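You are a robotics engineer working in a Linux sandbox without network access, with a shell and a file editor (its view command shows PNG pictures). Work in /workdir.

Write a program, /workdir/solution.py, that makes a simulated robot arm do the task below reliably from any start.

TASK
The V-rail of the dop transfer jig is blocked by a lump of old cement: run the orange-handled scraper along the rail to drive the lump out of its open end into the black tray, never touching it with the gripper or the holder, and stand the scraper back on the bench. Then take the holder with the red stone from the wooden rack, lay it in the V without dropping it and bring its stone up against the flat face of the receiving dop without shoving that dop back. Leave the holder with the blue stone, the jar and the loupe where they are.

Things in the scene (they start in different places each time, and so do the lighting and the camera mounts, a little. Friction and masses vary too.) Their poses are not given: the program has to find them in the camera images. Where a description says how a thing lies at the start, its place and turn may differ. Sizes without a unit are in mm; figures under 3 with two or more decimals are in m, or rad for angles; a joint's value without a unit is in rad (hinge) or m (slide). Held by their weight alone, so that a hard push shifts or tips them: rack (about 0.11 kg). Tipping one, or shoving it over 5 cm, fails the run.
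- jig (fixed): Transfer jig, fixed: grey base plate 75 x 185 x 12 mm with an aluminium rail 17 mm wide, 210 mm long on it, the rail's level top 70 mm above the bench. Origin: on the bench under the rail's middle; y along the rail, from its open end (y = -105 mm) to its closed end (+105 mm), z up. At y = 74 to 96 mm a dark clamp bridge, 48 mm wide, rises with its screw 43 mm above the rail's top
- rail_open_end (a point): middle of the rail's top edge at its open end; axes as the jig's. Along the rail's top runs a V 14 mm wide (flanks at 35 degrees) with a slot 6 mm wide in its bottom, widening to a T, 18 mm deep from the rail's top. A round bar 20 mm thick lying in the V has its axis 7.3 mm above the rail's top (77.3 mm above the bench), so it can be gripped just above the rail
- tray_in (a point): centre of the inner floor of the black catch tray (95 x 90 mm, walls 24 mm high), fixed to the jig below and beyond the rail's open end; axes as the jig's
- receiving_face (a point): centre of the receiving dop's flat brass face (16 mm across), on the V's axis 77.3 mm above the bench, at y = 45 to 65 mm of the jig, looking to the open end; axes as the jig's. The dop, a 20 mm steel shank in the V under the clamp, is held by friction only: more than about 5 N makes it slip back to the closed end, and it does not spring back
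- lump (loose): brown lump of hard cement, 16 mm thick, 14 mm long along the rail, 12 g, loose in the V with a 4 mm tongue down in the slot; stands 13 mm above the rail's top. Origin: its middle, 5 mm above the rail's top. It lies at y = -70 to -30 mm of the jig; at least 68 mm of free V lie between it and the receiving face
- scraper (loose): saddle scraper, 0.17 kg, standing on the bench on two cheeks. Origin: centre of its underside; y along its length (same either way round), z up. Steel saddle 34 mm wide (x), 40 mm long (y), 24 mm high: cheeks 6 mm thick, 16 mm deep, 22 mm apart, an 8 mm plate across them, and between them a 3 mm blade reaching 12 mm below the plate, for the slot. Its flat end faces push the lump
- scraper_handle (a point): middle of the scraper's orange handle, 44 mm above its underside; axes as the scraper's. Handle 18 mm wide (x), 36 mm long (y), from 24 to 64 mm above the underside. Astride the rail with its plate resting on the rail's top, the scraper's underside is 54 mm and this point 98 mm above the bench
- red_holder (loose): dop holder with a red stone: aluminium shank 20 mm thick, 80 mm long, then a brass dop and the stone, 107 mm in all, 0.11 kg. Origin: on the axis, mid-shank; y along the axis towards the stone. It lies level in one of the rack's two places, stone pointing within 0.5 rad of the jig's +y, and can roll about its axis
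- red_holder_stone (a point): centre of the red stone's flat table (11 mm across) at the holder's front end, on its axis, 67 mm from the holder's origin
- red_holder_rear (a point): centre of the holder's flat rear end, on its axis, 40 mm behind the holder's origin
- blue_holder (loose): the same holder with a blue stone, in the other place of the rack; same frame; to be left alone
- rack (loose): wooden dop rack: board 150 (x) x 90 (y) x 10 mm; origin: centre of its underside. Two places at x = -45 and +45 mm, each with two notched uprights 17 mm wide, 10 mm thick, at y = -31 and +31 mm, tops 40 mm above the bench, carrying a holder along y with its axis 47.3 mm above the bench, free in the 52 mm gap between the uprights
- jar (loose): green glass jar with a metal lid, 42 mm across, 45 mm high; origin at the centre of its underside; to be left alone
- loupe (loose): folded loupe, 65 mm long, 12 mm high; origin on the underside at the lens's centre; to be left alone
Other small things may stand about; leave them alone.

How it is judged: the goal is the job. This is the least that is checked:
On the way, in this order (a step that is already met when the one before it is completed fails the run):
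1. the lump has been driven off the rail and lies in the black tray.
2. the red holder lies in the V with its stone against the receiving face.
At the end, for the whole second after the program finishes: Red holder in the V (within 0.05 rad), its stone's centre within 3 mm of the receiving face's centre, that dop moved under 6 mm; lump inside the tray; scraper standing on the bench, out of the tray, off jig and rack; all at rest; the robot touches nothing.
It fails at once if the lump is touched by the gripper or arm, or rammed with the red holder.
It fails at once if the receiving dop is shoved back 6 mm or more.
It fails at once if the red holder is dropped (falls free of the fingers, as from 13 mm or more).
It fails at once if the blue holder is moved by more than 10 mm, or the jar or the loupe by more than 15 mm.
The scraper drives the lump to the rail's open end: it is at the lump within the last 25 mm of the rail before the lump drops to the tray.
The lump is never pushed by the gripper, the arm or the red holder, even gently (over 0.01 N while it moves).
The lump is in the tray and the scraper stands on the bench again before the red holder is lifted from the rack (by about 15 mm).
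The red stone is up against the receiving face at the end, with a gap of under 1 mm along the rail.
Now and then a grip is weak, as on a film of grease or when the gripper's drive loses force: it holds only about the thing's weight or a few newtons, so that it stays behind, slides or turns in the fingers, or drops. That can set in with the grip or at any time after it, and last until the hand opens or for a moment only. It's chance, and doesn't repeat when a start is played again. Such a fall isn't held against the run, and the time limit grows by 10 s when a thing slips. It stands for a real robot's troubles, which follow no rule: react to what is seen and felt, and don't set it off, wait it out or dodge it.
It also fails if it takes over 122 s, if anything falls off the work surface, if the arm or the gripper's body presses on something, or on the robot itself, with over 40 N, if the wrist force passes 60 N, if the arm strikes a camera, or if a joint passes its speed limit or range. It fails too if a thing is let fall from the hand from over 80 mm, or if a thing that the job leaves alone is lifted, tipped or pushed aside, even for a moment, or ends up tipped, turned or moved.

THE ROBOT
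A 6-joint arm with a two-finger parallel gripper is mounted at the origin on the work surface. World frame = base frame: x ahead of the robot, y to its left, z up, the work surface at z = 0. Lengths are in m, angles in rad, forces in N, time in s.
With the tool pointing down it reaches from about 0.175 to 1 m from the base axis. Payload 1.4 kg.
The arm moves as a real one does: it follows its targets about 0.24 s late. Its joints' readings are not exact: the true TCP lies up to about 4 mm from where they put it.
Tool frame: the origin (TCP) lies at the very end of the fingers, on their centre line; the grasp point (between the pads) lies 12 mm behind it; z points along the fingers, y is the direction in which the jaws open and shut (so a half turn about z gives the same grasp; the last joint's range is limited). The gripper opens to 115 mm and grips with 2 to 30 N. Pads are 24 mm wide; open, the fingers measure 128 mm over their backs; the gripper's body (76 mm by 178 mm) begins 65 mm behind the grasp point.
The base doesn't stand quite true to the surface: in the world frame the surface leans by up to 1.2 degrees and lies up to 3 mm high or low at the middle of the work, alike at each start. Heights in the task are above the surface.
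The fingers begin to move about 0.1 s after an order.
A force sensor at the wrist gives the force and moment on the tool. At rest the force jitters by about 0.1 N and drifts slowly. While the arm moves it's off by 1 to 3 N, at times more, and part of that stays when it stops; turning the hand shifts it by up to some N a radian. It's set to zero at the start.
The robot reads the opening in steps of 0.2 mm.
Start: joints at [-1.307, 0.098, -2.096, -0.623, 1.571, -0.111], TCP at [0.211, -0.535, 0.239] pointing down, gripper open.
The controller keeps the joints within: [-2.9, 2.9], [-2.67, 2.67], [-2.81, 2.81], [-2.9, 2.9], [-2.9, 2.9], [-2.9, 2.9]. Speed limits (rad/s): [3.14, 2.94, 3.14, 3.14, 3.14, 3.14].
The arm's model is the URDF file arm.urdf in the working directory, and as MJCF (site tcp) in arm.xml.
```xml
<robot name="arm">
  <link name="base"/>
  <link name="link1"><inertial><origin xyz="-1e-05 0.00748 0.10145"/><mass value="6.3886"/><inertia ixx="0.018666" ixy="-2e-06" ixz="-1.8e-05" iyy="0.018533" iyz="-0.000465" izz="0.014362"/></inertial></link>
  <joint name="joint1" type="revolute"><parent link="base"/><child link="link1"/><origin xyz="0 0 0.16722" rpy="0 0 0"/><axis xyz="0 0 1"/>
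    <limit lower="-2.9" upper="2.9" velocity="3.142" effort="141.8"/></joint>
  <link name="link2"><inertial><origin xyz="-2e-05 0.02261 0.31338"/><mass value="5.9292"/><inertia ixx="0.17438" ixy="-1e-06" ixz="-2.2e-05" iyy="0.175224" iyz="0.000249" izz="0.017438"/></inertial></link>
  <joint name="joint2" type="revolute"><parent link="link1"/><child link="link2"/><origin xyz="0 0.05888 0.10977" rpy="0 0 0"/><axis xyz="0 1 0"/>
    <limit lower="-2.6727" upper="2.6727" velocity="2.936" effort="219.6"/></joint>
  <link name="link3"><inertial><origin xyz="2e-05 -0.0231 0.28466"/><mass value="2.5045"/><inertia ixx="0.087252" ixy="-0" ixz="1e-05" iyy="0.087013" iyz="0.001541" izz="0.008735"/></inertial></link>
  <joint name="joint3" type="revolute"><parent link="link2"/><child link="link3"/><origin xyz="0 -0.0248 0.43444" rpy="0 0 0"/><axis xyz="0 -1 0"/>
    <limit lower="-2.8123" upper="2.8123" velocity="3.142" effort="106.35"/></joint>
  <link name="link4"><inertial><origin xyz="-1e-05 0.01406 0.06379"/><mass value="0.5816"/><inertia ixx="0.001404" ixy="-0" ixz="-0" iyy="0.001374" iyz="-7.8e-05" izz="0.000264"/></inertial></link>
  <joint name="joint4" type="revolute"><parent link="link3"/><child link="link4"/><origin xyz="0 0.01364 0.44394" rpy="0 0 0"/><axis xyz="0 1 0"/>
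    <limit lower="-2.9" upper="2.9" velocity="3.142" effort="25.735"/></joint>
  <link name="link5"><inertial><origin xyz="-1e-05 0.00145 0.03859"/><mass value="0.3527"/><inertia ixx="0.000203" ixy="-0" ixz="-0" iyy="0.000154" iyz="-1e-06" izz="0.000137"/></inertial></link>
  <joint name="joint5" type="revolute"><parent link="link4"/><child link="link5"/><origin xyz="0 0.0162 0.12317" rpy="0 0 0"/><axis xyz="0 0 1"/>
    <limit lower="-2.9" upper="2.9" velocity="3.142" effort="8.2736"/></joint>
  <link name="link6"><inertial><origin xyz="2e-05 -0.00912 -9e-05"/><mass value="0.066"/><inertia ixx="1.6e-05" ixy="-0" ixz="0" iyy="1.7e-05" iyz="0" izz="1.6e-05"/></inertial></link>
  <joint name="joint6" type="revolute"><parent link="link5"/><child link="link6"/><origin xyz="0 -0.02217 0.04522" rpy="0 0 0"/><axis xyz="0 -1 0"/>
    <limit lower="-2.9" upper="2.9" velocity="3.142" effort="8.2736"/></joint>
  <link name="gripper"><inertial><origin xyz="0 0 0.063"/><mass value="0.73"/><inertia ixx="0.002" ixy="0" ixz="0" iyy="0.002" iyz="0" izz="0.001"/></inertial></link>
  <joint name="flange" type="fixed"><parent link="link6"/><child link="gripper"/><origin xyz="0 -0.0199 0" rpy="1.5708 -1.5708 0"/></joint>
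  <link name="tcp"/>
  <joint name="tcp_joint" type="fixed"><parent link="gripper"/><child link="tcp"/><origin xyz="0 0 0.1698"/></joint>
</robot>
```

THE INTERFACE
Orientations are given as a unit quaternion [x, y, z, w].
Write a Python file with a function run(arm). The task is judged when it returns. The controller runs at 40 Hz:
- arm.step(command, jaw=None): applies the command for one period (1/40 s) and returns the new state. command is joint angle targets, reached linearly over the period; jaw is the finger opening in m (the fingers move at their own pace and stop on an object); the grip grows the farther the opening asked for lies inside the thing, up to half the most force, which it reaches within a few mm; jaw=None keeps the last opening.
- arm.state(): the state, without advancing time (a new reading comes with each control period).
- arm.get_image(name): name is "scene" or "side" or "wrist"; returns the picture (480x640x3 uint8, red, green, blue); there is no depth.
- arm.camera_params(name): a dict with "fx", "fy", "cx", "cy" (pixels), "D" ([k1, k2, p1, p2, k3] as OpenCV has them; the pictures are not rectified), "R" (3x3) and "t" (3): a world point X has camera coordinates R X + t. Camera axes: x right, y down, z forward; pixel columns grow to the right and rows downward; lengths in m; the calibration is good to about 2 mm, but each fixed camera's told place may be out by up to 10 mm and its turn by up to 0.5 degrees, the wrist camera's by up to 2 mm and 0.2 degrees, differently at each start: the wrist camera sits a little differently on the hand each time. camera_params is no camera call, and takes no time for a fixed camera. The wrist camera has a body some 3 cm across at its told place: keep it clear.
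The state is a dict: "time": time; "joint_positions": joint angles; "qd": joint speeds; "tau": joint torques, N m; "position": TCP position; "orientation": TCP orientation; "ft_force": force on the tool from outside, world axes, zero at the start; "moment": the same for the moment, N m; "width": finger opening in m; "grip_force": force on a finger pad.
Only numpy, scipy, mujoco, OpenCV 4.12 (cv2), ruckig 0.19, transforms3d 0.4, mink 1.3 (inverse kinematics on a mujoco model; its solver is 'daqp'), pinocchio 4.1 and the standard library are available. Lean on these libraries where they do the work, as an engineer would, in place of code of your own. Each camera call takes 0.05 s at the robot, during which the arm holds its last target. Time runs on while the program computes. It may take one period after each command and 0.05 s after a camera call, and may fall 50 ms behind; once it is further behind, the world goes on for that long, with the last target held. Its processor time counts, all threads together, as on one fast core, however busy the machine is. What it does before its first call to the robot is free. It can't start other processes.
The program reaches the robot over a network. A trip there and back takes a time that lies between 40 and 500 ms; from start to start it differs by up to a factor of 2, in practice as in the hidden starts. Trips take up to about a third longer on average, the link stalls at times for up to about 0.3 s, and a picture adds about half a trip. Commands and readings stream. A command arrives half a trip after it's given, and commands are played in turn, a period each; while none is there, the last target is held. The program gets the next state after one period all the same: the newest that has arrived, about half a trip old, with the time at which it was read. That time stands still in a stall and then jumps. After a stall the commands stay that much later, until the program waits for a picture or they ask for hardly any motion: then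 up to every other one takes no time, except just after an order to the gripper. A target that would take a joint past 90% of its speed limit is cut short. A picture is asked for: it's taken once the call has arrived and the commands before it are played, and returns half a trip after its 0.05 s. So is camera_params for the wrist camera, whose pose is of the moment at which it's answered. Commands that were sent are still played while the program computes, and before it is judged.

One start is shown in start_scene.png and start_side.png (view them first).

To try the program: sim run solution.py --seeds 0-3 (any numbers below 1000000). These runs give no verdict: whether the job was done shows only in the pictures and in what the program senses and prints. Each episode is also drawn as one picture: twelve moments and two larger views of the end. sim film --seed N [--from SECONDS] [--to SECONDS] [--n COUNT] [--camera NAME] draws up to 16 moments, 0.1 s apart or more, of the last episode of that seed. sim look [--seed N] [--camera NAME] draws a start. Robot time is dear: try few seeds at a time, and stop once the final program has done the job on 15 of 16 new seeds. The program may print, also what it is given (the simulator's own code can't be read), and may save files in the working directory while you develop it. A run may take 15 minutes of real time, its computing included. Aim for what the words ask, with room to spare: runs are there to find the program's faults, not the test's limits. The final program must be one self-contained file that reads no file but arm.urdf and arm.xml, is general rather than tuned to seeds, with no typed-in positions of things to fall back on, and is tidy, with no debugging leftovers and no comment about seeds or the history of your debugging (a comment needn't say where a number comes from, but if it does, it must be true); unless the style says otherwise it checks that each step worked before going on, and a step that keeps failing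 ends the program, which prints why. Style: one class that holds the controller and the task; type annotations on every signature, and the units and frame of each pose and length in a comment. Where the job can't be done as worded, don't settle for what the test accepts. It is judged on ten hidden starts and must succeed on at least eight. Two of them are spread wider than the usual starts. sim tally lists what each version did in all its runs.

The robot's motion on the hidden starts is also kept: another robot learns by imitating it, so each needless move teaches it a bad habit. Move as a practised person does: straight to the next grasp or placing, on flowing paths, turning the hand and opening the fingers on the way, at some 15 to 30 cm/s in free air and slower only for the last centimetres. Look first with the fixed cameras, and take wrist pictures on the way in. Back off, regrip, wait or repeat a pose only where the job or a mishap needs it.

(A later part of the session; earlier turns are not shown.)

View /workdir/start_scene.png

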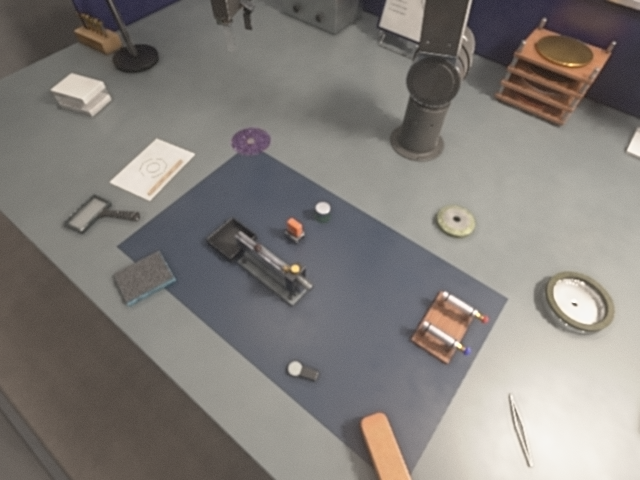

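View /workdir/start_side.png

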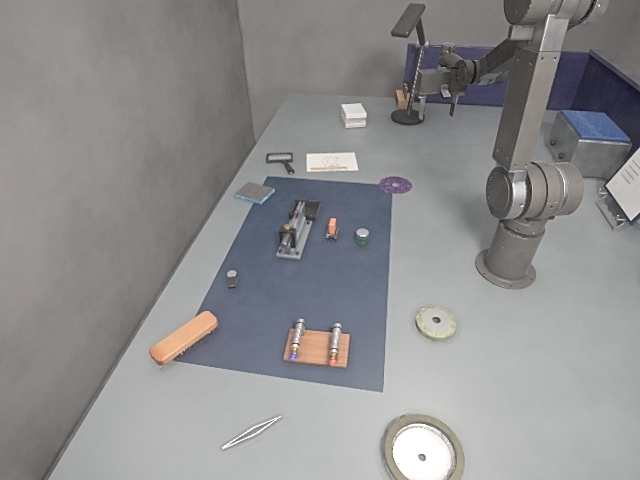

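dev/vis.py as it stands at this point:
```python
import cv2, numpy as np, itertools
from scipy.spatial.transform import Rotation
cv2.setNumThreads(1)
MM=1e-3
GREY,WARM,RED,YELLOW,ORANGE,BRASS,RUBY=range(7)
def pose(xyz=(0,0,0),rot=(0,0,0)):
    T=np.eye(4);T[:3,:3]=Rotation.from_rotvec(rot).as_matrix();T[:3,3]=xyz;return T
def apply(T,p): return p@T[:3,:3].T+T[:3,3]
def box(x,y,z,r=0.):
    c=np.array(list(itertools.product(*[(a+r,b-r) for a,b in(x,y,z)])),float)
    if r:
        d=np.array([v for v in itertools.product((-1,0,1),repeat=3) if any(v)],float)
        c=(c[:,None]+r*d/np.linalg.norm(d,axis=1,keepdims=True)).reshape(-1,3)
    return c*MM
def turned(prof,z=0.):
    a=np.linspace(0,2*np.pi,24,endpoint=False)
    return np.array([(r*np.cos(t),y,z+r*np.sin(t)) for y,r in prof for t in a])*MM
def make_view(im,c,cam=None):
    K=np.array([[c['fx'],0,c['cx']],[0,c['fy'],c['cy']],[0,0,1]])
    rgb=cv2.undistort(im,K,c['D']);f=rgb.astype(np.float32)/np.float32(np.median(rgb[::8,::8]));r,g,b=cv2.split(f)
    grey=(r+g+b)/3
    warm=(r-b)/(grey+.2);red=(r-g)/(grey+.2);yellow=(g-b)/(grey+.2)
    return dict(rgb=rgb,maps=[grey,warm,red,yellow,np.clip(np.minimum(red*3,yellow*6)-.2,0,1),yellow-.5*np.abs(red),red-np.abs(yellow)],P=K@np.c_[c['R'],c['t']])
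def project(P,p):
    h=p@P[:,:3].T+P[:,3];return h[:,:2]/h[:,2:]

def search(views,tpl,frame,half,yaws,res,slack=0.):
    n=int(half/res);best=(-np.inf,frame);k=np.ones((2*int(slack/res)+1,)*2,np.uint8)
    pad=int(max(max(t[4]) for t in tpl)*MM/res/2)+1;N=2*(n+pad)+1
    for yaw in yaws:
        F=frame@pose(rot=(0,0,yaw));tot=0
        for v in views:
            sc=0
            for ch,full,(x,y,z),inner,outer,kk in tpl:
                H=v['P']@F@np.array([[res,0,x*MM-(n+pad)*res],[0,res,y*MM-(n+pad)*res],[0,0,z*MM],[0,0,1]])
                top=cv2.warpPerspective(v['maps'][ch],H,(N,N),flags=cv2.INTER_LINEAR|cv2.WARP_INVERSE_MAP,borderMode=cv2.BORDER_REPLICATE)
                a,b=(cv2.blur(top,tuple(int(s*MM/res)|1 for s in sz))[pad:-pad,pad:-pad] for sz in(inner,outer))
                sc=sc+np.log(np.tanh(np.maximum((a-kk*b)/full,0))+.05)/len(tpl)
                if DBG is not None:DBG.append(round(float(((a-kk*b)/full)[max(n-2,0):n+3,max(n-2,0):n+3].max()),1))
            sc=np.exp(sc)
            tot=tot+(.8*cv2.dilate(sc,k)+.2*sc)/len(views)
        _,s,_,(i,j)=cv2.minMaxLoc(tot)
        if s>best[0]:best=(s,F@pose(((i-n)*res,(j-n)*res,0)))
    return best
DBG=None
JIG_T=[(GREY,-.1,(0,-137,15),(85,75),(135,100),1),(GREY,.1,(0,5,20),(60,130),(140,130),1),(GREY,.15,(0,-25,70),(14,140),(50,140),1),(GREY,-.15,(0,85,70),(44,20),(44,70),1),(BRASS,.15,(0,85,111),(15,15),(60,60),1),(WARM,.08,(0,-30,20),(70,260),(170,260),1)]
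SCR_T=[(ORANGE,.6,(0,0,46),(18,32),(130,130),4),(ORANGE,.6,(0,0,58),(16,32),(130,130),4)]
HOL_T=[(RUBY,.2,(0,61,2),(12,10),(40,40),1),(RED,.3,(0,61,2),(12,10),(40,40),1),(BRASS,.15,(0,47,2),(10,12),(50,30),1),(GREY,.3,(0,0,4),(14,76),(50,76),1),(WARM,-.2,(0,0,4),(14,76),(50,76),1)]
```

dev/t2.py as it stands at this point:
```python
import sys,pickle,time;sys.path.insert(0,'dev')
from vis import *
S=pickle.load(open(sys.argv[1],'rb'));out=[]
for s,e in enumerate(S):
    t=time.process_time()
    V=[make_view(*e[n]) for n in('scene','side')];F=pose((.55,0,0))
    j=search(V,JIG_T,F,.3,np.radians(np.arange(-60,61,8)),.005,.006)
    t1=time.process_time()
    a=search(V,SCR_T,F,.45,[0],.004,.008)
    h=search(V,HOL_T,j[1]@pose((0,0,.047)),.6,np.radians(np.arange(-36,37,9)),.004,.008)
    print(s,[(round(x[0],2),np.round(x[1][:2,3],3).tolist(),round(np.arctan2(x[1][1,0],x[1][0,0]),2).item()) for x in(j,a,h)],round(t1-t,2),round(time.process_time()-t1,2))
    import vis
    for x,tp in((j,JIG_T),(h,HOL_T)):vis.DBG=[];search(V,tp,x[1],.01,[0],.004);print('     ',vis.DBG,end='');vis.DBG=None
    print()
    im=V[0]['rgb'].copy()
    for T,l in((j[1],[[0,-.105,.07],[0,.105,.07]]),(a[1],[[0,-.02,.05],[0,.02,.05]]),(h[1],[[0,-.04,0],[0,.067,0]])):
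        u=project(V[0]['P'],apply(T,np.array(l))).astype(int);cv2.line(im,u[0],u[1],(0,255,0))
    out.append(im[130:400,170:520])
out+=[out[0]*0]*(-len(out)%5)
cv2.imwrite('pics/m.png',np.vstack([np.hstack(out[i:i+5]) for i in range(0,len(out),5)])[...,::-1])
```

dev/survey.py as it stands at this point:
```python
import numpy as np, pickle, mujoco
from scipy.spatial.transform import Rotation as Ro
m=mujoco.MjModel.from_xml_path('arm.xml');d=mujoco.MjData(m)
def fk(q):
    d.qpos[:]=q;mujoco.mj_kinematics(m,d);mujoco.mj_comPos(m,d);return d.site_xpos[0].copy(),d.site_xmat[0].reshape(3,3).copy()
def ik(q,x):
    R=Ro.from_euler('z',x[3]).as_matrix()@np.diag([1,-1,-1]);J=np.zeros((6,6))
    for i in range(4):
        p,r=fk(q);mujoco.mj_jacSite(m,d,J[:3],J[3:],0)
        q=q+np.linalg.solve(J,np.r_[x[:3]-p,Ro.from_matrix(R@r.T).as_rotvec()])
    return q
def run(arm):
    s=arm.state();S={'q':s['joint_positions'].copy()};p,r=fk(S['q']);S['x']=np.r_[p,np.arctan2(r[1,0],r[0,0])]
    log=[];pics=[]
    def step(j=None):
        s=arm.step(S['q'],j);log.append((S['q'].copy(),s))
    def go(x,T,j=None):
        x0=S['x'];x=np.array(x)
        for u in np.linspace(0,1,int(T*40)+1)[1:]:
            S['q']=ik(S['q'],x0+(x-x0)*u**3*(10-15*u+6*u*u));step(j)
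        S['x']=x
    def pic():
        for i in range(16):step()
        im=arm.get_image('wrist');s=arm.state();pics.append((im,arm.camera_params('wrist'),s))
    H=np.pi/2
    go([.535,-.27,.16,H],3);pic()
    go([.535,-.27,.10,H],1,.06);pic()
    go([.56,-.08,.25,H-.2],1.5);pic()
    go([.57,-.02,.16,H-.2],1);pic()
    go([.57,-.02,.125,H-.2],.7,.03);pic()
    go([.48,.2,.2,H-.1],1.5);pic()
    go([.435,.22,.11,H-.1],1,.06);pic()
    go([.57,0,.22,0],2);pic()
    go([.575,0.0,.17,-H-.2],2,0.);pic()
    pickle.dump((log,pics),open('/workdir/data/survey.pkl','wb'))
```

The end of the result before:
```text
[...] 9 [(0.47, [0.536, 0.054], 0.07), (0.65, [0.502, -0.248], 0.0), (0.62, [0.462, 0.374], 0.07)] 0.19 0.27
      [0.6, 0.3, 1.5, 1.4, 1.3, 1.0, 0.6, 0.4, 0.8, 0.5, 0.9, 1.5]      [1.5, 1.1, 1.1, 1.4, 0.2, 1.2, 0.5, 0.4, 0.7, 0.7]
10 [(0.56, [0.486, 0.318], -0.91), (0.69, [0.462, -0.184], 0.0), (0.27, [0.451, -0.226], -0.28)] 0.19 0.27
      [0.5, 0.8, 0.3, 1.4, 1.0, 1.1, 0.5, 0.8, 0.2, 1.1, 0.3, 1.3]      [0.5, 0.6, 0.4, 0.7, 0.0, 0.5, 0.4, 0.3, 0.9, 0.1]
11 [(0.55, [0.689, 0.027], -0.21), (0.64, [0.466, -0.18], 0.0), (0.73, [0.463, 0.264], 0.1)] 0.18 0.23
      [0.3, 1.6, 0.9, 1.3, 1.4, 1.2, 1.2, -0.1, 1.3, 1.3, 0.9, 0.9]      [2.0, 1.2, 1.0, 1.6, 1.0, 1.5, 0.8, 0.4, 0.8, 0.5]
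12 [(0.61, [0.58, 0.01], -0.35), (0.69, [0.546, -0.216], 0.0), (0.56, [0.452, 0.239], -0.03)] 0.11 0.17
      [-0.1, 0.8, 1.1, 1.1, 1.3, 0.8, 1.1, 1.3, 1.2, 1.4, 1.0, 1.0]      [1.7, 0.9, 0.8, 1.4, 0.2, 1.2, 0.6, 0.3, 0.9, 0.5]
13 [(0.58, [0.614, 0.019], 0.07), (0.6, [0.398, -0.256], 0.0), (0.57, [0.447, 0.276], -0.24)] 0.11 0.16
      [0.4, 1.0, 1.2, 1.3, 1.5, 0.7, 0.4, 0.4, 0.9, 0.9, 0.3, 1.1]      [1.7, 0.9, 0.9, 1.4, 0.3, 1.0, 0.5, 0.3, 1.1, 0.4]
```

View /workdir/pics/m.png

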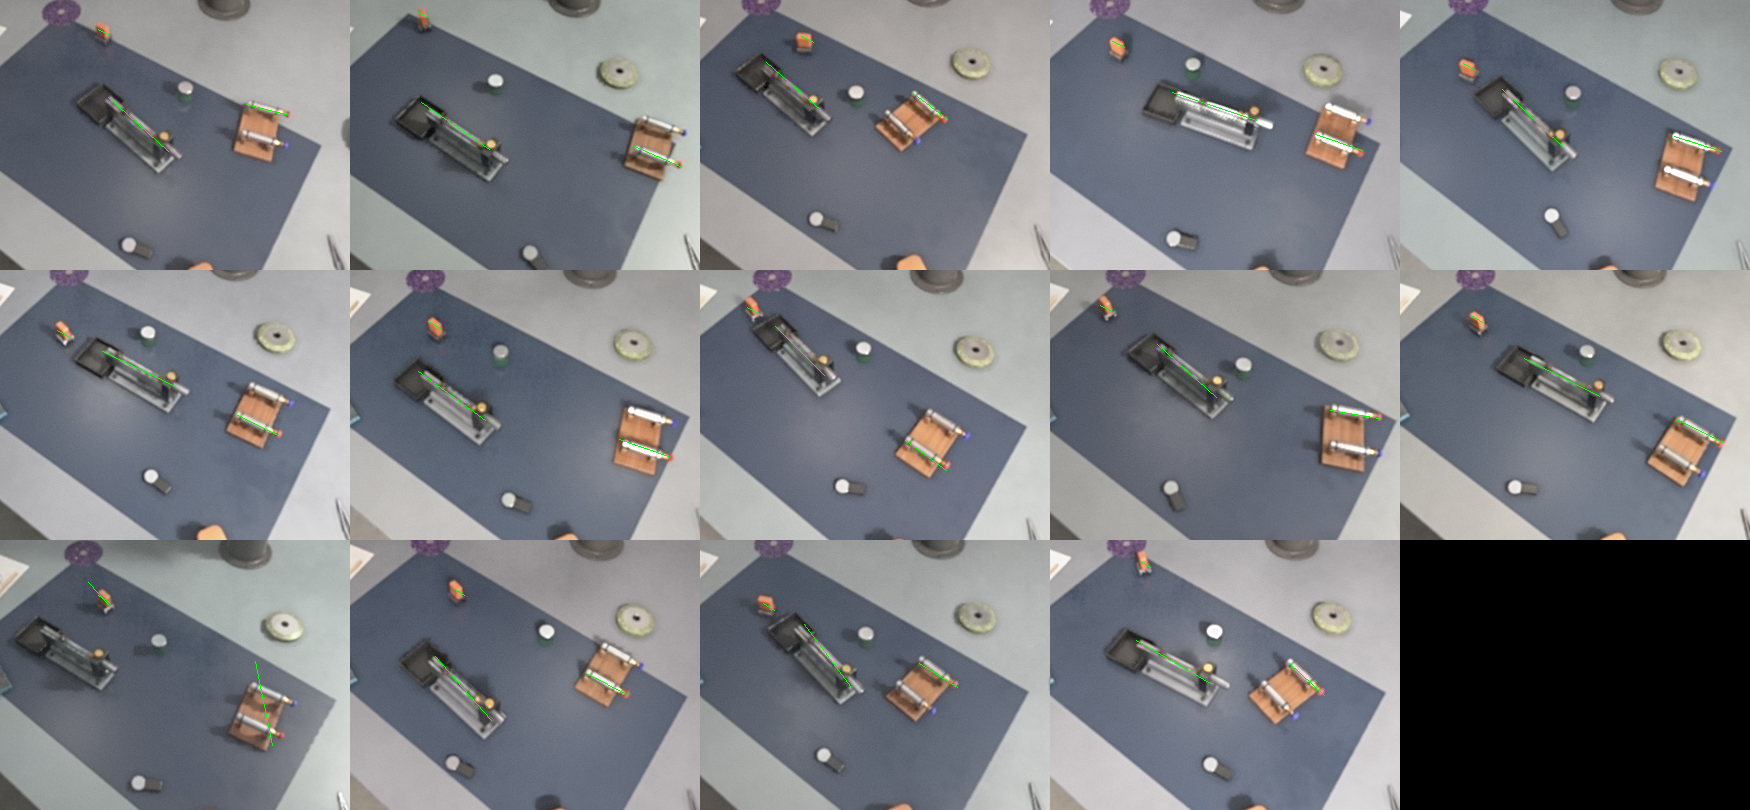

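```bash
cd /workdir; python - <<'E'
s=open('dev/vis.py').read()
s=s.replace("RUBY=range(7)","RUBY,NEUTRAL=range(8)").replace("red-np.abs(yellow)]","red-np.abs(yellow),-np.abs(warm-.03)]")
s=s.replace("        _,s,_,(i,j)=","        if EXC is not None:\n            e=(np.linalg.inv(F)@EXC)[:2,3]/res+n;cv2.circle(tot,(int(e[0]),int(e[1])),int(.06/res),0,-1)\n        _,s,_,(i,j)=")
a=s.index('JIG_T');b=s.index('SCR_T')
s=s[:a]+'''EXC=None
JIG_T=[(GREY,-.06,(0,-137,15),(85,75),(135,100),1),(GREY,.2,(0,-25,70),(14,140),(50,140),1),(GREY,-.15,(0,85,70),(44,20),(44,70),1),(BRASS,.2,(0,85,111),(15,15),(60,60),1),(NEUTRAL,.1,(0,10,25),(70,170),(190,170),1),(NEUTRAL,.1,(0,-135,12),(90,85),(170,140),1)]
'''+s[b:]
open('dev/vis.py','w').write(s)
s=open('dev/t2.py').read()
s=s.replace("    import vis\n","""    import vis
    vis.EXC=j[1];m1=search(V,JIG_T,F,.3,np.radians(np.arange(-60,61,8)),.005,.006)[0];vis.EXC=a[1];m2=search(V,SCR_T,F,.45,[0],.004,.008)[0];vis.EXC=h[1];m3=search(V,HOL_T,j[1]@pose((0,0,.047)),.6,np.radians(np.arange(-36,37,9)),.004,.008)[0];vis.EXC=None
    print('    runner-up',np.round([m1,m2,m3],2),end='')
""")
open('dev/t2.py','w').write(s)
E
python dev/t2.py data/real.pkl
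```

View /workdir/pics/m.png

```text
0 [(0.61, [0.572, 0.057], -0.21), (0.59, [0.358, -0.212], 0.0), (0.52, [0.345, 0.286], 0.26)] 0.2 0.26
    runner-up [0.29 0.17 0.39]      [0.5, 1.3, 0.9, 1.0, 0.7, 0.9, 0.5, 0.8, 0.7, 0.7, 0.9, 1.0]      [1.0, 0.8, 0.6, 1.1, 0.3, 1.1, 0.6, 0.4, 0.7, 0.3]
1 [(0.52, [0.64, 0.004], -0.07), (0.61, [0.37, -0.324], 0.0), (0.71, [0.437, 0.403], 0.09)] 0.2 0.26
    runner-up [0.31 0.16 0.35]      [0.5, 1.4, 0.7, 0.9, 0.5, 0.7, 0.4, 0.9, 0.8, 0.8, 0.9, 1.1]      [1.2, 0.9, 0.6, 1.6, 1.0, 1.4, 0.8, 0.4, 1.2, 0.8]
2 [(0.68, [0.575, -0.097], -0.21), (0.73, [0.414, -0.168], 0.0), (0.57, [0.42, 0.202], -0.37)] 0.18 0.29
    runner-up [0.4  0.2  0.39]      [0.7, 1.0, 1.1, 1.0, 0.7, 0.7, 1.0, 0.6, 1.2, 0.7, 1.3, 1.4]      [2.0, 1.2, 0.8, 1.7, 0.2, 1.4, 0.7, 0.3, 0.4, 0.6]
3 [(0.74, [0.523, 0.081], 0.21), (0.65, [0.486, -0.24], 0.0), (0.79, [0.437, 0.349], 0.21)] 0.17 0.27
    runner-up [0.36 0.18 0.41]      [1.0, 2.1, 2.3, 0.8, 0.7, 0.7, 1.7, 1.1, 1.7, 0.6, 1.0, 1.4]      [2.1, 1.2, 0.9, 1.7, 1.2, 2.1, 1.1, 0.5, 1.2, 0.7]
4 [(0.68, [0.593, 0.032], -0.21), (0.65, [0.554, -0.192], 0.0), (0.74, [0.417, 0.362], 0.26)] 0.14 0.29
    runner-up [0.36 0.2  0.42]      [0.8, 1.0, 1.1, 1.0, 0.9, 1.1, 0.9, 1.2, 1.1, 0.7, 0.8, 1.1]      [2.0, 1.2, 1.1, 2.1, 0.6, 1.6, 0.9, 0.6, 1.1, 0.5]
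5 [(0.59, [0.55, 0.005], 0.07), (0.69, [0.558, -0.232], 0.0), (0.71, [0.513, 0.299], 0.07)] 0.15 0.25
    runner-up [0.37 0.15 0.42]      [1.0, 1.1, 1.0, 1.0, 0.5, 0.6, 1.2, 0.8, 0.5, 0.6, 1.0, 1.2]      [1.9, 1.1, 1.0, 1.4, 1.1, 1.2, 0.6, 0.4, 1.1, 0.5]
6 [(0.61, [0.664, -0.023], -0.07), (0.65, [0.506, -0.208], 0.0), (0.71, [0.521, 0.383], 0.24)] 0.16 0.28
    runner-up [0.29 0.18 0.44]      [0.7, 1.1, 1.2, 1.1, 1.1, 1.1, 0.4, 0.9, 0.3, 0.8, 0.8, 1.0]      [1.5, 1.1, 1.0, 1.9, 1.4, 1.5, 0.8, 0.5, 1.0, 0.9]
7 [(0.52, [0.536, -0.115], -0.21), (0.6, [0.498, -0.324], 0.0), (0.62, [0.572, 0.276], -0.05)] 0.18 0.27
    runner-up [0.32 0.17 0.36]      [0.8, 0.7, 0.8, 0.9, 0.8, 0.7, 0.7, 0.6, 0.4, 0.5, 0.7, 0.8]      [1.8, 1.0, 0.9, 0.8, 1.2, 1.2, 0.6, 0.4, 0.9, 0.5]
8 [(0.57, [0.544, -0.01], -0.07), (0.67, [0.494, -0.316], 0.0), (0.66, [0.413, 0.352], 0.4)] 0.18 0.32
    runner-up [0.34 0.12 0.42]      [1.3, 1.0, 0.8, 1.1, 0.5, 0.7, 0.5, 0.8, 0.3, 0.8, 1.0, 1.0]      [1.6, 1.0, 1.0, 2.4, 0.3, 1.3, 0.7, 0.6, 1.0, 0.4]
9 [(0.62, [0.535, 0.064], 0.07), (0.65, [0.502, -0.248], 0.0), (0.61, [0.466, 0.376], 0.07)] 0.18 0.26
    runner-up [0.35 0.14 0.39]      [1.1, 1.2, 1.4, 1.0, 0.8, 0.7, 0.4, 0.7, 0.4, 0.7, 1.1, 1.2]      [1.6, 1.0, 1.1, 1.4, 0.2, 1.2, 0.5, 0.4, 0.7, 0.7]
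10 [(0.49, [0.645, -0.139], 0.07), (0.69, [0.462, -0.184], 0.0), (0.67, [0.536, 0.323], 0.07)] 0.18 0.27
    runner-up [0.32 0.15 0.38]      [0.2, 1.3, 0.9, 0.8, 0.5, 0.8, 0.5, 0.7, 0.3, 0.6, 0.8, 0.9]      [1.3, 0.8, 0.9, 1.3, 0.9, 1.1, 0.6, 0.5, 1.1, 0.5]
11 [(0.66, [0.687, 0.025], -0.07), (0.64, [0.466, -0.18], 0.0), (0.73, [0.461, 0.267], 0.09)] 0.16 0.26
    runner-up [0.32 0.18 0.34]      [0.5, 1.0, 1.2, 1.1, 0.9, 1.0, 0.8, 1.2, 1.2, 0.8, 0.7, 1.1]      [1.9, 1.2, 0.9, 1.7, 1.1, 1.5, 0.8, 0.4, 0.8, 0.6]
12 [(0.58, [0.586, 0.003], -0.21), (0.69, [0.546, -0.216], 0.0), (0.57, [0.45, 0.238], -0.05)] 0.12 0.22
    runner-up [0.37 0.13 0.37]      [0.3, 1.6, 1.1, 1.0, 0.7, 0.9, 0.6, 1.2, 1.4, 0.6, 1.0, 1.1]      [1.7, 0.9, 0.8, 1.4, 0.2, 1.2, 0.6, 0.3, 0.9, 0.5]
13 [(0.59, [0.614, 0.019], 0.07), (0.6, [0.398, -0.256], 0.0), (0.57, [0.447, 0.276], -0.24)] 0.18 0.3
    runner-up [0.29 0.1  0.34]      [0.7, 0.9, 1.3, 1.2, 0.6, 0.8, 0.7, 0.7, 0.9, 0.2, 0.8, 0.9]      [1.7, 0.9, 0.9, 1.4, 0.3, 1.0, 0.5, 0.3, 1.1, 0.4]
```

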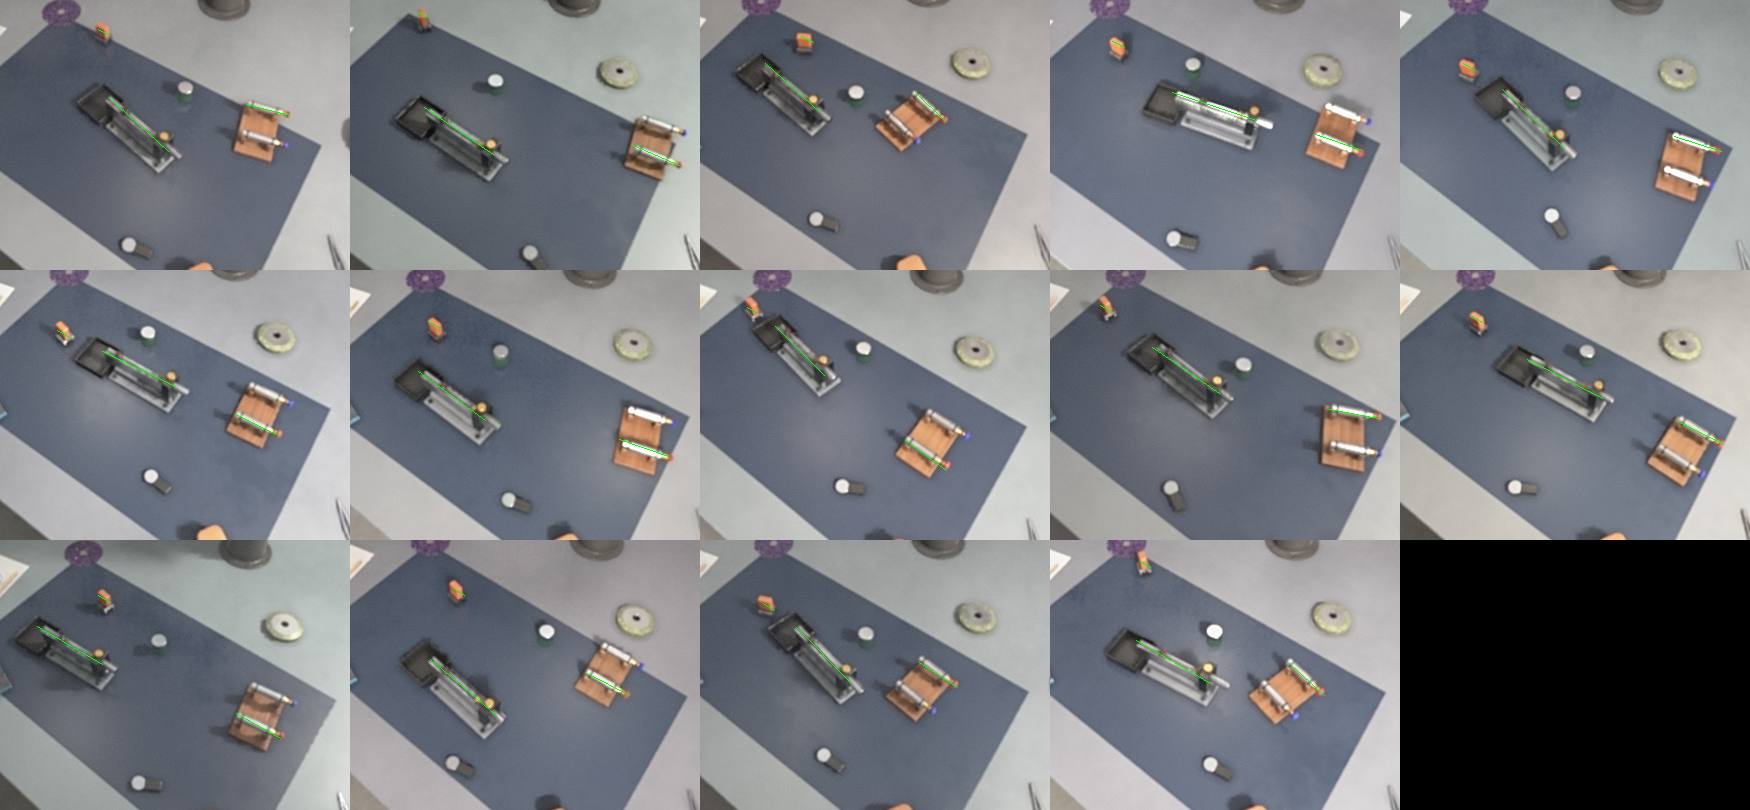

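```bash
cd /workdir; python - <<'E'
s=open('dev/vis.py').read()
s=s.replace("maps=[grey,warm,red,yellow,","maps=[grey,r-b,r-g,g-b,")
s+='''
def outline(P,pts,spacing=4.):
    uv=project(P,pts);i=cv2.convexHull(uv.astype(np.float32),returnPoints=False)[:,0];i=np.r_[i,i[0]]
    d=np.diff(uv[i],axis=0);l=np.linalg.norm(d,axis=1)+1e-9;nrm=np.c_[d[:,1],-d[:,0]]/l[:,None]
    return i,l,nrm,(nrm*uv[i[:-1]]).sum(1)
TR=[]
def fit(view,parts,T0,sigma,hidden=(),reaches=(9,6,4,2.5,2.5)):
    P=view['P'];x=np.zeros(6);sigma=np.array(sigma,float)
    mk=lambda x:T0@pose(x[:3],x[3:])
    covers0=[outline(P,h)[2:] for h in hidden]
    for reach in reaches:
        PT=P@mk(x);covers=list(covers0);rows=[];off=np.arange(-reach-1,reach+1.01,.5)
        for k,(pts,ch,sign) in enumerate(parts):
            i,l,nrm,c=outline(PT,pts);s=np.r_[0,np.cumsum(l)];at=np.arange(1.5,s[-1],3.)
            j=np.searchsorted(s,at)-1;p=pts[i[j]]+((at-s[j])/l[j])[:,None]*(pts[i[j+1]]-pts[i[j]]);n=nrm[j];uv=project(PT,p)
            ok=np.all((uv>8)&(uv<(632,472)),axis=1)
            for cn,cc in covers: ok&=(uv@cn.T-cc).max(1)>2.5
            covers.append((nrm,c))
            if not sign or not ok.any():continue
            p,n,uv=p[ok],n[ok],uv[ok]
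            g=uv[:,None]+off[None,:,None]*n[:,None];t=(n[:,::-1]*(1,-1))[:,None]
            prof=sum(cv2.remap(view['maps'][ch],(g+a*t).astype(np.float32),None,cv2.INTER_CUBIC) for a in(-1.5,0,1.5))/3
            drop=sign*(prof[:,:-4]-prof[:,4:])
            o=off[2:-2];b=np.argmax((drop*np.exp(-.5*(o/reach)**2))[:,1:-1],1)+1;r=np.arange(len(b))
            lo,mid,hi=drop[r,b-1],drop[r,b],drop[r,b+1]
            d=o[b]+.5*np.clip(.5*(lo-hi)/np.minimum(lo-2*mid+hi,-1e-6),-1,1)
            rows.append(np.c_[p,n,(n*uv).sum(1)+d,np.clip(mid/.2,0,1)**2,np.full(len(p),k)])
        A=np.vstack(rows);p,n,goal,w=A[:,:3],A[:,3:5],A[:,5],A[:,6]
        res=lambda x:(project(P@mk(x),p)*n).sum(1)-goal
        r=res(x);J=np.stack([(res(x+1e-5*e)-r)/1e-5 for e in np.eye(6)],1);dx=np.zeros(6)
        for _ in range(6):
            W=w/(1+((r+J@dx)/(reach/3.5))**2)**2/9
            dx=np.linalg.solve((J.T*W)@J+np.diag(sigma**-2.),-(J.T*W)@r-x/sigma**2)
        x=x+dx
    r=res(x);TR[:]=[(project(P@mk(x),p),n,r,w,A[:,7])]
    return mk(x),float(np.mean(w*(abs(r)<1.2)))
def draw(view):
    uv,n,r,w,k=TR[0];im=cv2.resize(view['rgb'],None,fx=2,fy=2,interpolation=cv2.INTER_CUBIC)
    for u,nn,rr,ww in zip(uv,n,r,w):
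        cv2.circle(im,tuple(np.round((u+.25)*2*8).astype(int)),6,(0,255,0) if ww>.3 and abs(rr)<1.2 else (255,0,255),-1,cv2.LINE_AA,3)
    return im,{int(i):(round(float(np.median(-r[k==i])),2),round(float(np.mean(w[k==i]*(abs(r[k==i])<1.2))),2)) for i in np.unique(k)}
def fingers(s):
    T=np.eye(4);T[:3,:3]=Rotation.from_quat(s['orientation']).as_matrix();T[:3,3]=s['position'];w=s['width']*500
    return [apply(T,b) for b in(box((-13,13),(w-1,w+9),(-77,0)),box((-13,13),(-w-9,-w+1),(-77,0)),box((-30,30),(-89,89),(-80,-75)))]
SCR=[(box((-9,9),(-18,18),(24,64),3),WARM,1),(box((-17,17),(-20,20),(24,24)),GREY,1)]
HOL=[(turned([(55,6),(61.5,9),(67,5.5)]),RED,1),(turned([(40,6.5),(55,6.5)]),GREY,0),(turned([(-40,10),(40,10)]),GREY,1)]
JIG=[(turned([(0,9),(1,9)])[:,[0,2,1]]+(0,.085,.112),YELLOW,1),(box((-24,24),(74,96),(12,100)),GREY,0),(turned([(45,10),(150,10)],77.3),GREY,0),(box((-3,3),(-112,74),(67.2,67.2)),GREY,-1),(box((-8.5,8.5),(-105,74),(70,70)),GREY,1),(box((-37.5,37.5),(-77.5,107.5),(11,11)),GREY,1),(box((-49.5,49.5),(-182,-88),(24,24)),GREY,0)]
SCR_W=[(ORANGE,.5,(0,0,62),(16,34),(70,70),1),(ORANGE,.4,(0,0,62),(16,34),(40,34),1),(ORANGE,.5,(0,0,40),(16,34),(130,130),2)]
JIG_W=[(GREY,.3,(0,10,12),(72,170),(100,190),1),(GREY,.2,(0,-95,70),(16,18),(36,30),1),(GREY,-.1,(0,-40,67),(5,120),(15,120),1),(NEUTRAL,.05,(0,-135,24),(95,90),(130,110),1)]
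'''
open('dev/vis.py','w').write(s)
E
cat > dev/t4.py <<'E'
import sys,pickle,time;sys.path.insert(0,'dev')
from vis import *
np.set_printoptions(precision=2,suppress=True,linewidth=160)
log,p=pickle.load(open('data/survey.pkl','rb'));out=[]
def sh(T):return np.r_[T[:3,3]*1e3,np.degrees(Rotation.from_matrix(T[:3,:3]).as_euler('ZYX'))]
for i,kind in((0,'s'),(1,'s'),(2,'j'),(3,'j'),(7,'j'),(8,'j'),(5,'h'),(6,'h')):
    t=time.process_time();v=make_view(*p[i][:2])
    tp,parts,F,yaws,res={'s':(SCR_W,SCR,pose((.546,-.216,0)),np.arange(-90,90,7.5),.0015),'j':(JIG_W,JIG,pose((.586,.003,0),(0,0,-.25)),np.arange(-12,13,2),.0015),'h':(HOL_T,HOL,pose((.45,.238,.047),(0,0,-.05)),np.arange(-16,17,4),.0015)}[kind]
    sc,T=search([v],tp,F,.035,np.radians(yaws),res);t1=time.process_time()
    T2,q=fit(v,parts,T,(.005,.005,.005,.015,.015,.1),fingers(p[i][2]));t2=time.process_time()
    im,info=draw(v);print(i,kind,round(sc,2),sh(T),sh(T2),round(q,2),info,round(t1-t,2),round(t2-t1,3));out.append(im[:800,330:930] if i!=7 else cv2.rotate(im[:600,100:900],0))
cv2.imwrite('pics/m.png',np.vstack([np.hstack(out[:4]),np.hstack(out[4:])])[...,::-1])
E
python dev/t4.py
```

View /workdir/pics/m.png

```text
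0 s 0.95 [ 554.27 -232.06    0.     22.5     0.      0.  ] [ 553.81 -231.21    0.99   22.23    0.41    0.1 ] 0.99 {0: (-0.03, 0.99), 1: (0.12, 1.0)} 0.07 0.016
1 s 0.94 [ 554.27 -232.06    0.     22.5     0.      0.  ] [ 553.09 -231.37    0.07   22.13    0.48    0.13] 0.92 {0: (0.03, 0.9), 1: (0.0, 0.94)} 0.06 0.017
2 j 0.74 [595.12   2.86   0.   -10.32   0.     0.  ] [597.04   3.36   4.15 -11.95   0.25  -0.07] 0.85 {3: (-0.38, 0.76), 4: (0.24, 0.83), 5: (0.07, 0.98)} 0.05 0.028
3 j 0.72 [593.38   1.66   0.   -10.32   0.     0.  ] [595.58   3.24   1.21 -11.95   0.5   -0.09] 0.84 {3: (-0.42, 0.66), 4: (0.16, 0.87), 5: (0.02, 0.97)} 0.05 0.018
7 j 0.73 [594.79   1.08   0.   -12.32   0.     0.  ] [596.41   3.27   3.84 -12.24  -0.01  -0.12] 0.75 {0: (0.11, 0.16), 3: (-0.5, 0.49), 4: (0.4, 0.88), 5: (0.04, 0.97)} 0.05 0.032
8 j 0.76 [596.9    3.69   0.   -12.32   0.     0.  ] [596.63   5.06   2.34 -12.12   0.25  -0.16] 0.76 {3: (-0.33, 0.49), 4: (0.16, 0.78), 5: (-0.01, 0.97)} 0.04 0.023
5 h 0.94 [455.96 237.28  47.    -6.86   0.     0.  ] [456.62 237.05  46.98  -6.21  -0.     0.  ] 0.45 {0: (-0.25, 0.75), 2: (-0.05, 0.36)} 0.03 0.009
6 h 0.93 [455.78 235.79  47.    -6.86   0.     0.  ] [456.23 235.05  50.49  -6.43  -0.    -0.04] 0.5 {0: (-0.76, 0.61), 2: (0.16, 0.46)} 0.03 0.012
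```

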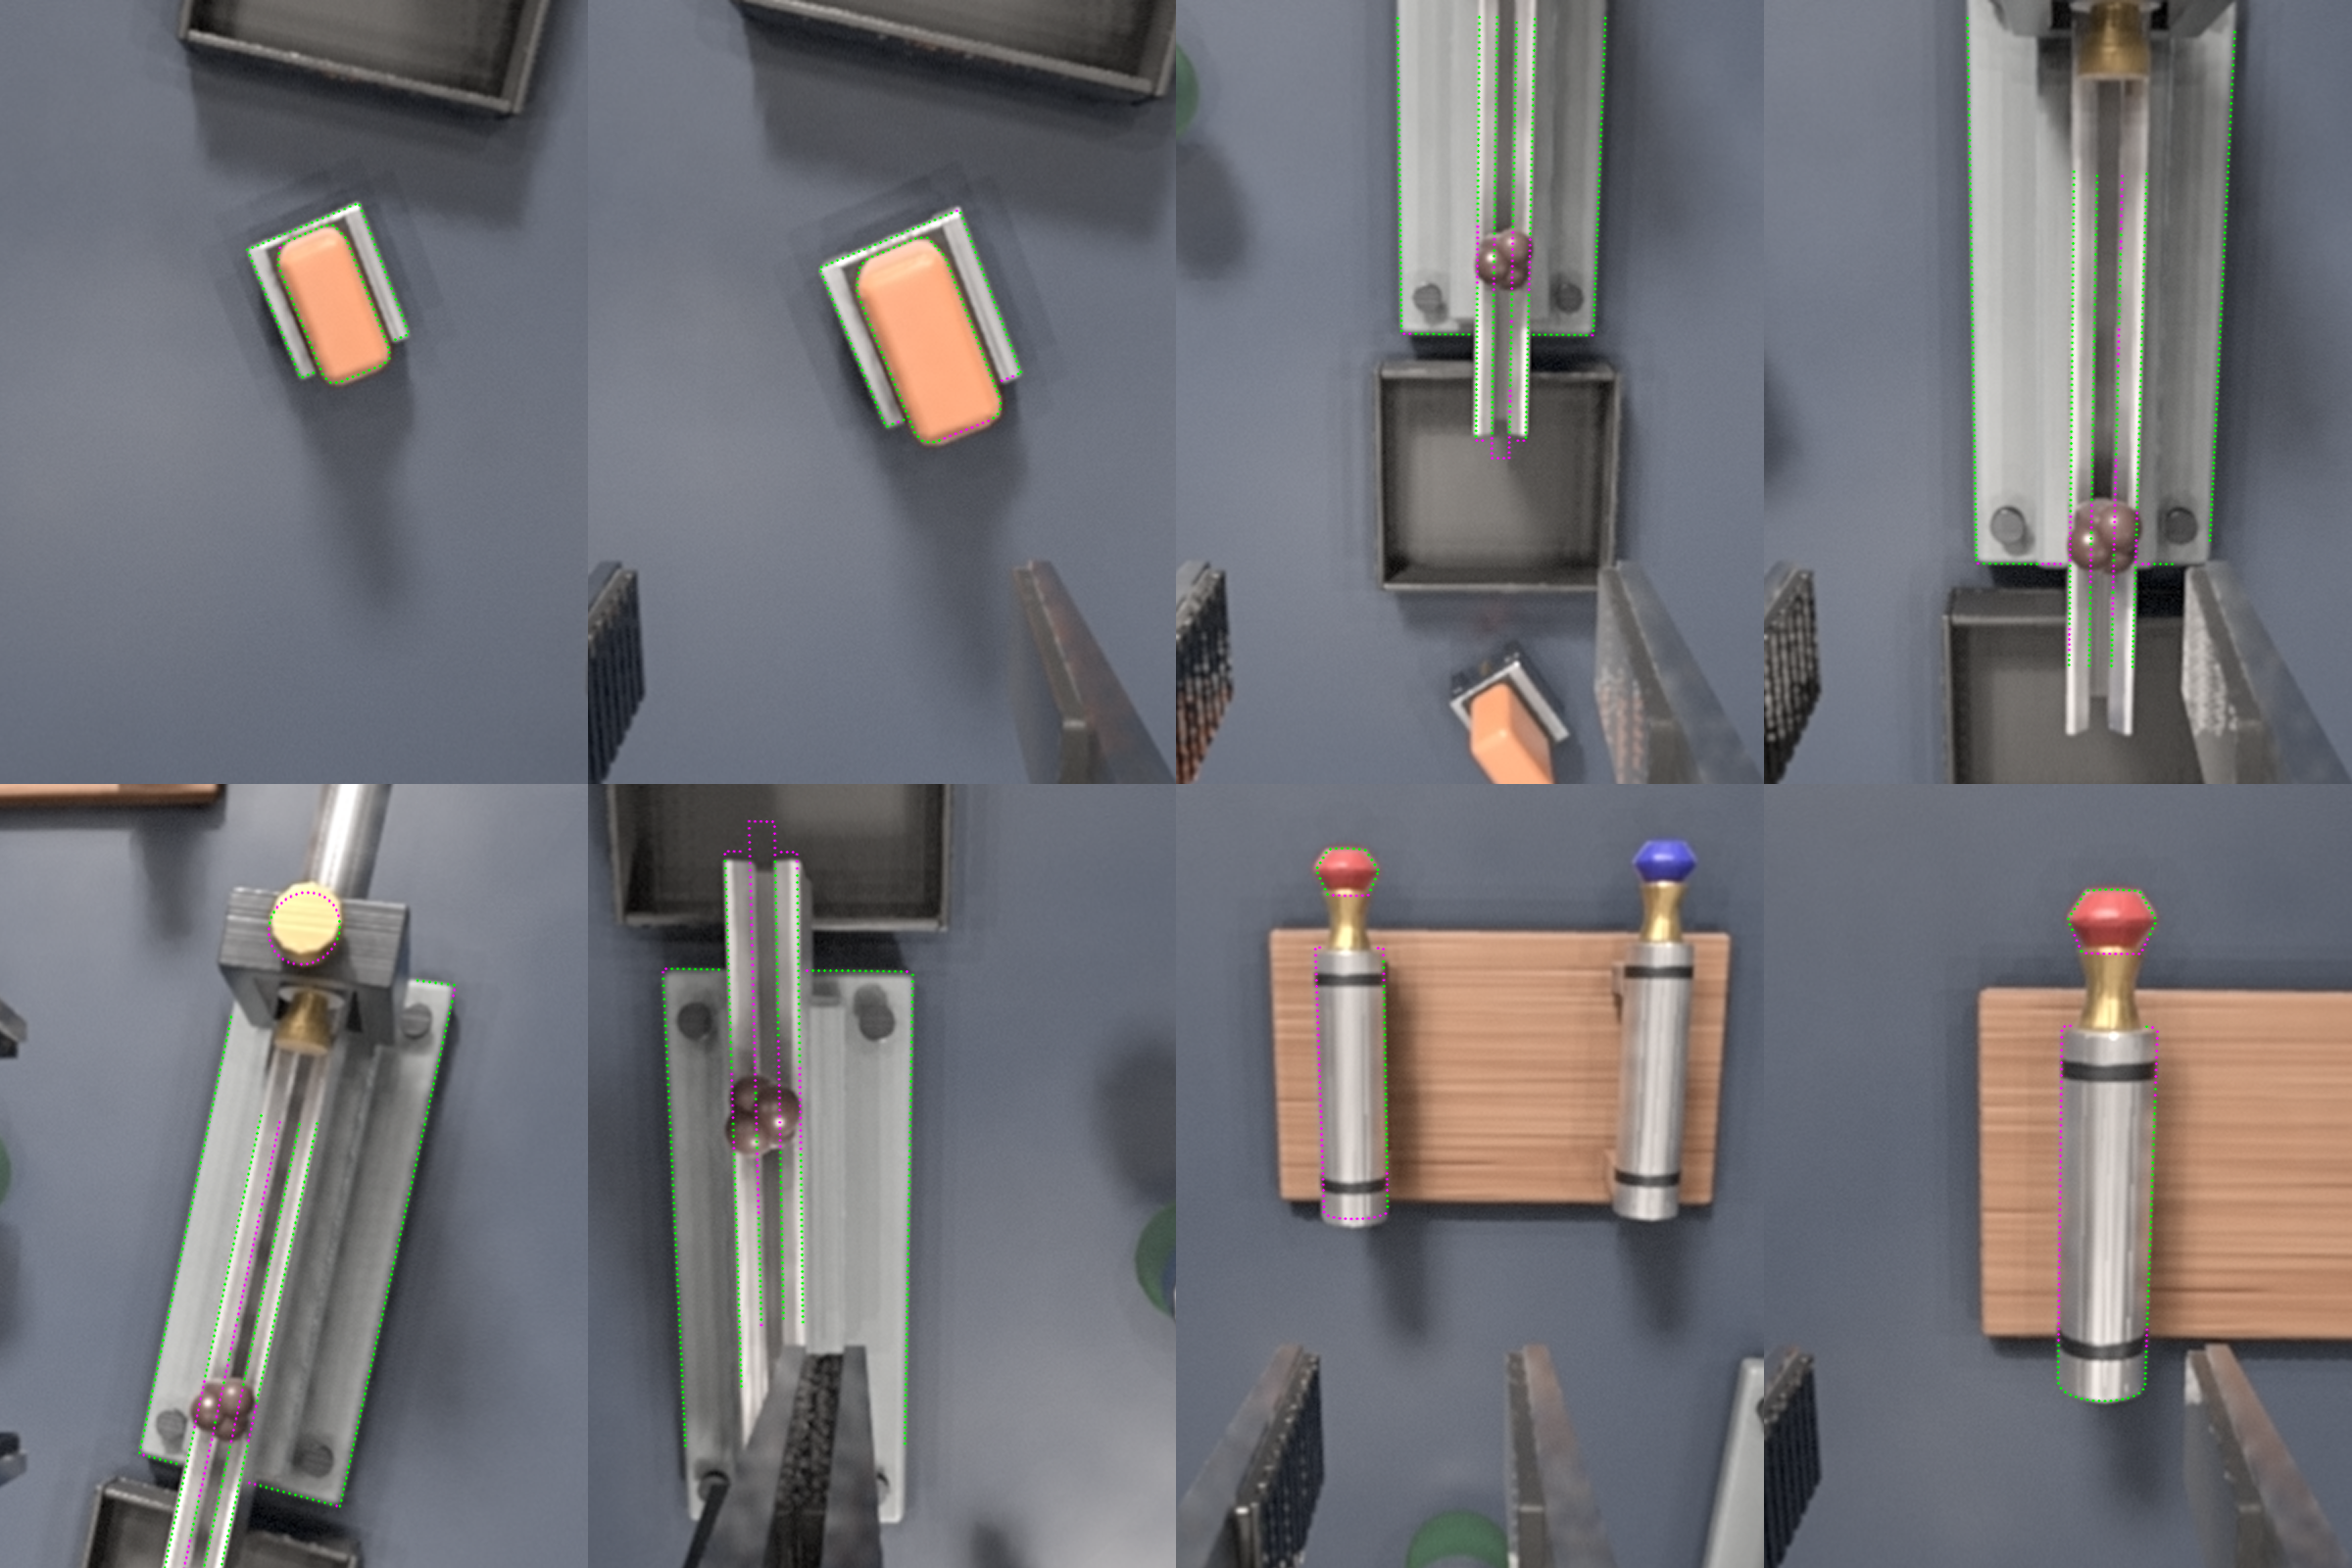

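```bash
cd /workdir; python - <<'E'
s=open('dev/vis.py').read()
s=s.replace("(-77.5,107.5)","(-80,105)").replace("(55,6),(61.5,9)","(56,6.2),(61.5,8.8)").replace("(turned([(-40,10),(40,10)]),GREY,1)","(turned([(-40,10),(40,10)]),NEUTRAL,1)").replace("-np.abs(warm-.03)]","-np.abs(warm-.03)],lin=lin")
s=s.replace("    grey=(r+g+b)/3\n","    grey=(r+g+b)/3\n    R,G,B=cv2.split(f**GAM);lin={GREY:(R+G+B)/3,WARM:R-B,RED:R-G,YELLOW:G-B,NEUTRAL:-abs(R-B)}\n").replace("cv2.remap(view['maps'][ch]","cv2.remap(view['lin'][ch]")
s+="\nimport os;GAM=float(os.environ.get('GAM',1))\n"
open('dev/vis.py','w').write(s)
E
for g in 1 1.6 2.2; do GAM=$g python dev/t4.py | cut -d']' -f2-; echo; done
```

```text
 [ 553.81 -231.21    0.99   22.23    0.41    0.1 ] 0.99 {0: (-0.03, 0.99), 1: (0.12, 1.0)} 0.08 0.014
 [ 553.09 -231.37    0.07   22.13    0.48    0.13] 0.92 {0: (0.03, 0.9), 1: (0.0, 0.94)} 0.07 0.014
 [597.53   5.66   4.13 -11.94   0.25  -0.02] 0.86 {3: (-0.37, 0.77), 4: (0.25, 0.85), 5: (0.07, 0.98)} 0.06 0.028
 [596.07   5.52   1.16 -11.95   0.5   -0.06] 0.84 {3: (-0.45, 0.67), 4: (0.16, 0.87), 5: (0.03, 0.97)} 0.06 0.035
 [596.95   5.66   3.94 -12.22  -0.02  -0.19] 0.8 {0: (-0.37, 0.78), 3: (-0.49, 0.51), 4: (0.42, 0.91), 5: (0.03, 0.96)} 0.07 0.032
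 [597.13   7.44   2.39 -12.11   0.25  -0.02] 0.77 {3: (-0.31, 0.49), 4: (0.17, 0.83), 5: (-0.04, 0.96)} 0.08 0.025
 [456.08 237.13  46.95  -6.45  -0.     0.01] 0.53 {0: (-0.11, 0.93), 2: (-0.14, 0.42)} 0.05 0.019
 [456.27 235.3   47.53  -6.51  -0.     0.01] 0.55 {0: (0.01, 0.92), 2: (-0.12, 0.43)} 0.02 0.013

 [ 553.88 -231.38   -0.33   22.24    0.34    0.09] 0.97 {0: (-0.07, 0.94), 1: (0.03, 1.0)} 0.08 0.015
 [ 553.18 -231.6    -1.07   22.13    0.43    0.16] 0.95 {0: (-0.03, 0.9), 1: (-0.0, 0.99)} 0.07 0.014
 [597.53   5.68   3.12 -11.97   0.25  -0.02] 0.89 {3: (-0.27, 0.83), 4: (0.23, 0.87), 5: (0.04, 0.98)} 0.08 0.029
 [596.03   5.37   0.38 -11.97   0.49  -0.07] 0.89 {3: (-0.27, 0.77), 4: (0.15, 0.91), 5: (0.01, 0.96)} 0.06 0.029
 [596.83   6.04   2.78 -12.22   0.01  -0.28] 0.83 {0: (-0.71, 0.95), 3: (-0.33, 0.59), 4: (0.35, 0.89), 5: (0.02, 0.97)} 0.06 0.03
 [597.22   7.57   1.51 -12.12   0.27  -0.1 ] 0.79 {3: (-0.2, 0.53), 4: (0.15, 0.85), 5: (-0.03, 0.95)} 0.06 0.026
 [456.07 236.84  47.33  -6.5   -0.     0.01] 0.58 {0: (0.04, 0.96), 2: (-0.15, 0.47)} 0.03 0.013
 [456.17 235.13  48.12  -6.55  -0.     0.01] 0.55 {0: (0.06, 0.85), 2: (-0.23, 0.46)} 0.04 0.014

 [ 553.91 -231.44   -1.97   22.27    0.3    -0.02] 0.91 {0: (-0.19, 0.86), 1: (-0.01, 0.96)} 0.06 0.012
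 [ 553.2  -231.69   -2.47   22.16    0.42    0.06] 0.91 {0: (-0.12, 0.88), 1: (0.0, 0.93)} 0.08 0.012
 [597.54   5.69   2.13 -11.99   0.26  -0.02] 0.89 {3: (-0.13, 0.86), 4: (0.21, 0.87), 5: (0.01, 0.95)} 0.06 0.024
 [595.99   5.2   -0.42 -11.98   0.5   -0.06] 0.91 {3: (-0.18, 0.81), 4: (0.15, 0.91), 5: (0.0, 0.99)} 0.04 0.022
 [596.72   6.29   1.78 -12.23   0.03  -0.23] 0.82 {0: (-0.93, 0.66), 3: (-0.18, 0.64), 4: (0.26, 0.88), 5: (-0.01, 0.96)} 0.04 0.022
 [597.6    9.07   0.69 -12.14   0.28  -0.2 ] 0.79 {3: (-0.15, 0.55), 4: (0.08, 0.84), 5: (-0.02, 0.96)} 0.09 0.024
 [456.04 236.7   47.51  -6.58  -0.     0.01] 0.55 {0: (0.17, 0.83), 2: (-0.12, 0.48)} 0.03 0.013
 [456.12 235.07  48.11  -6.57  -0.     0.02] 0.52 {0: (0.23, 0.73), 2: (-0.4, 0.46)} 0.04 0.014
```

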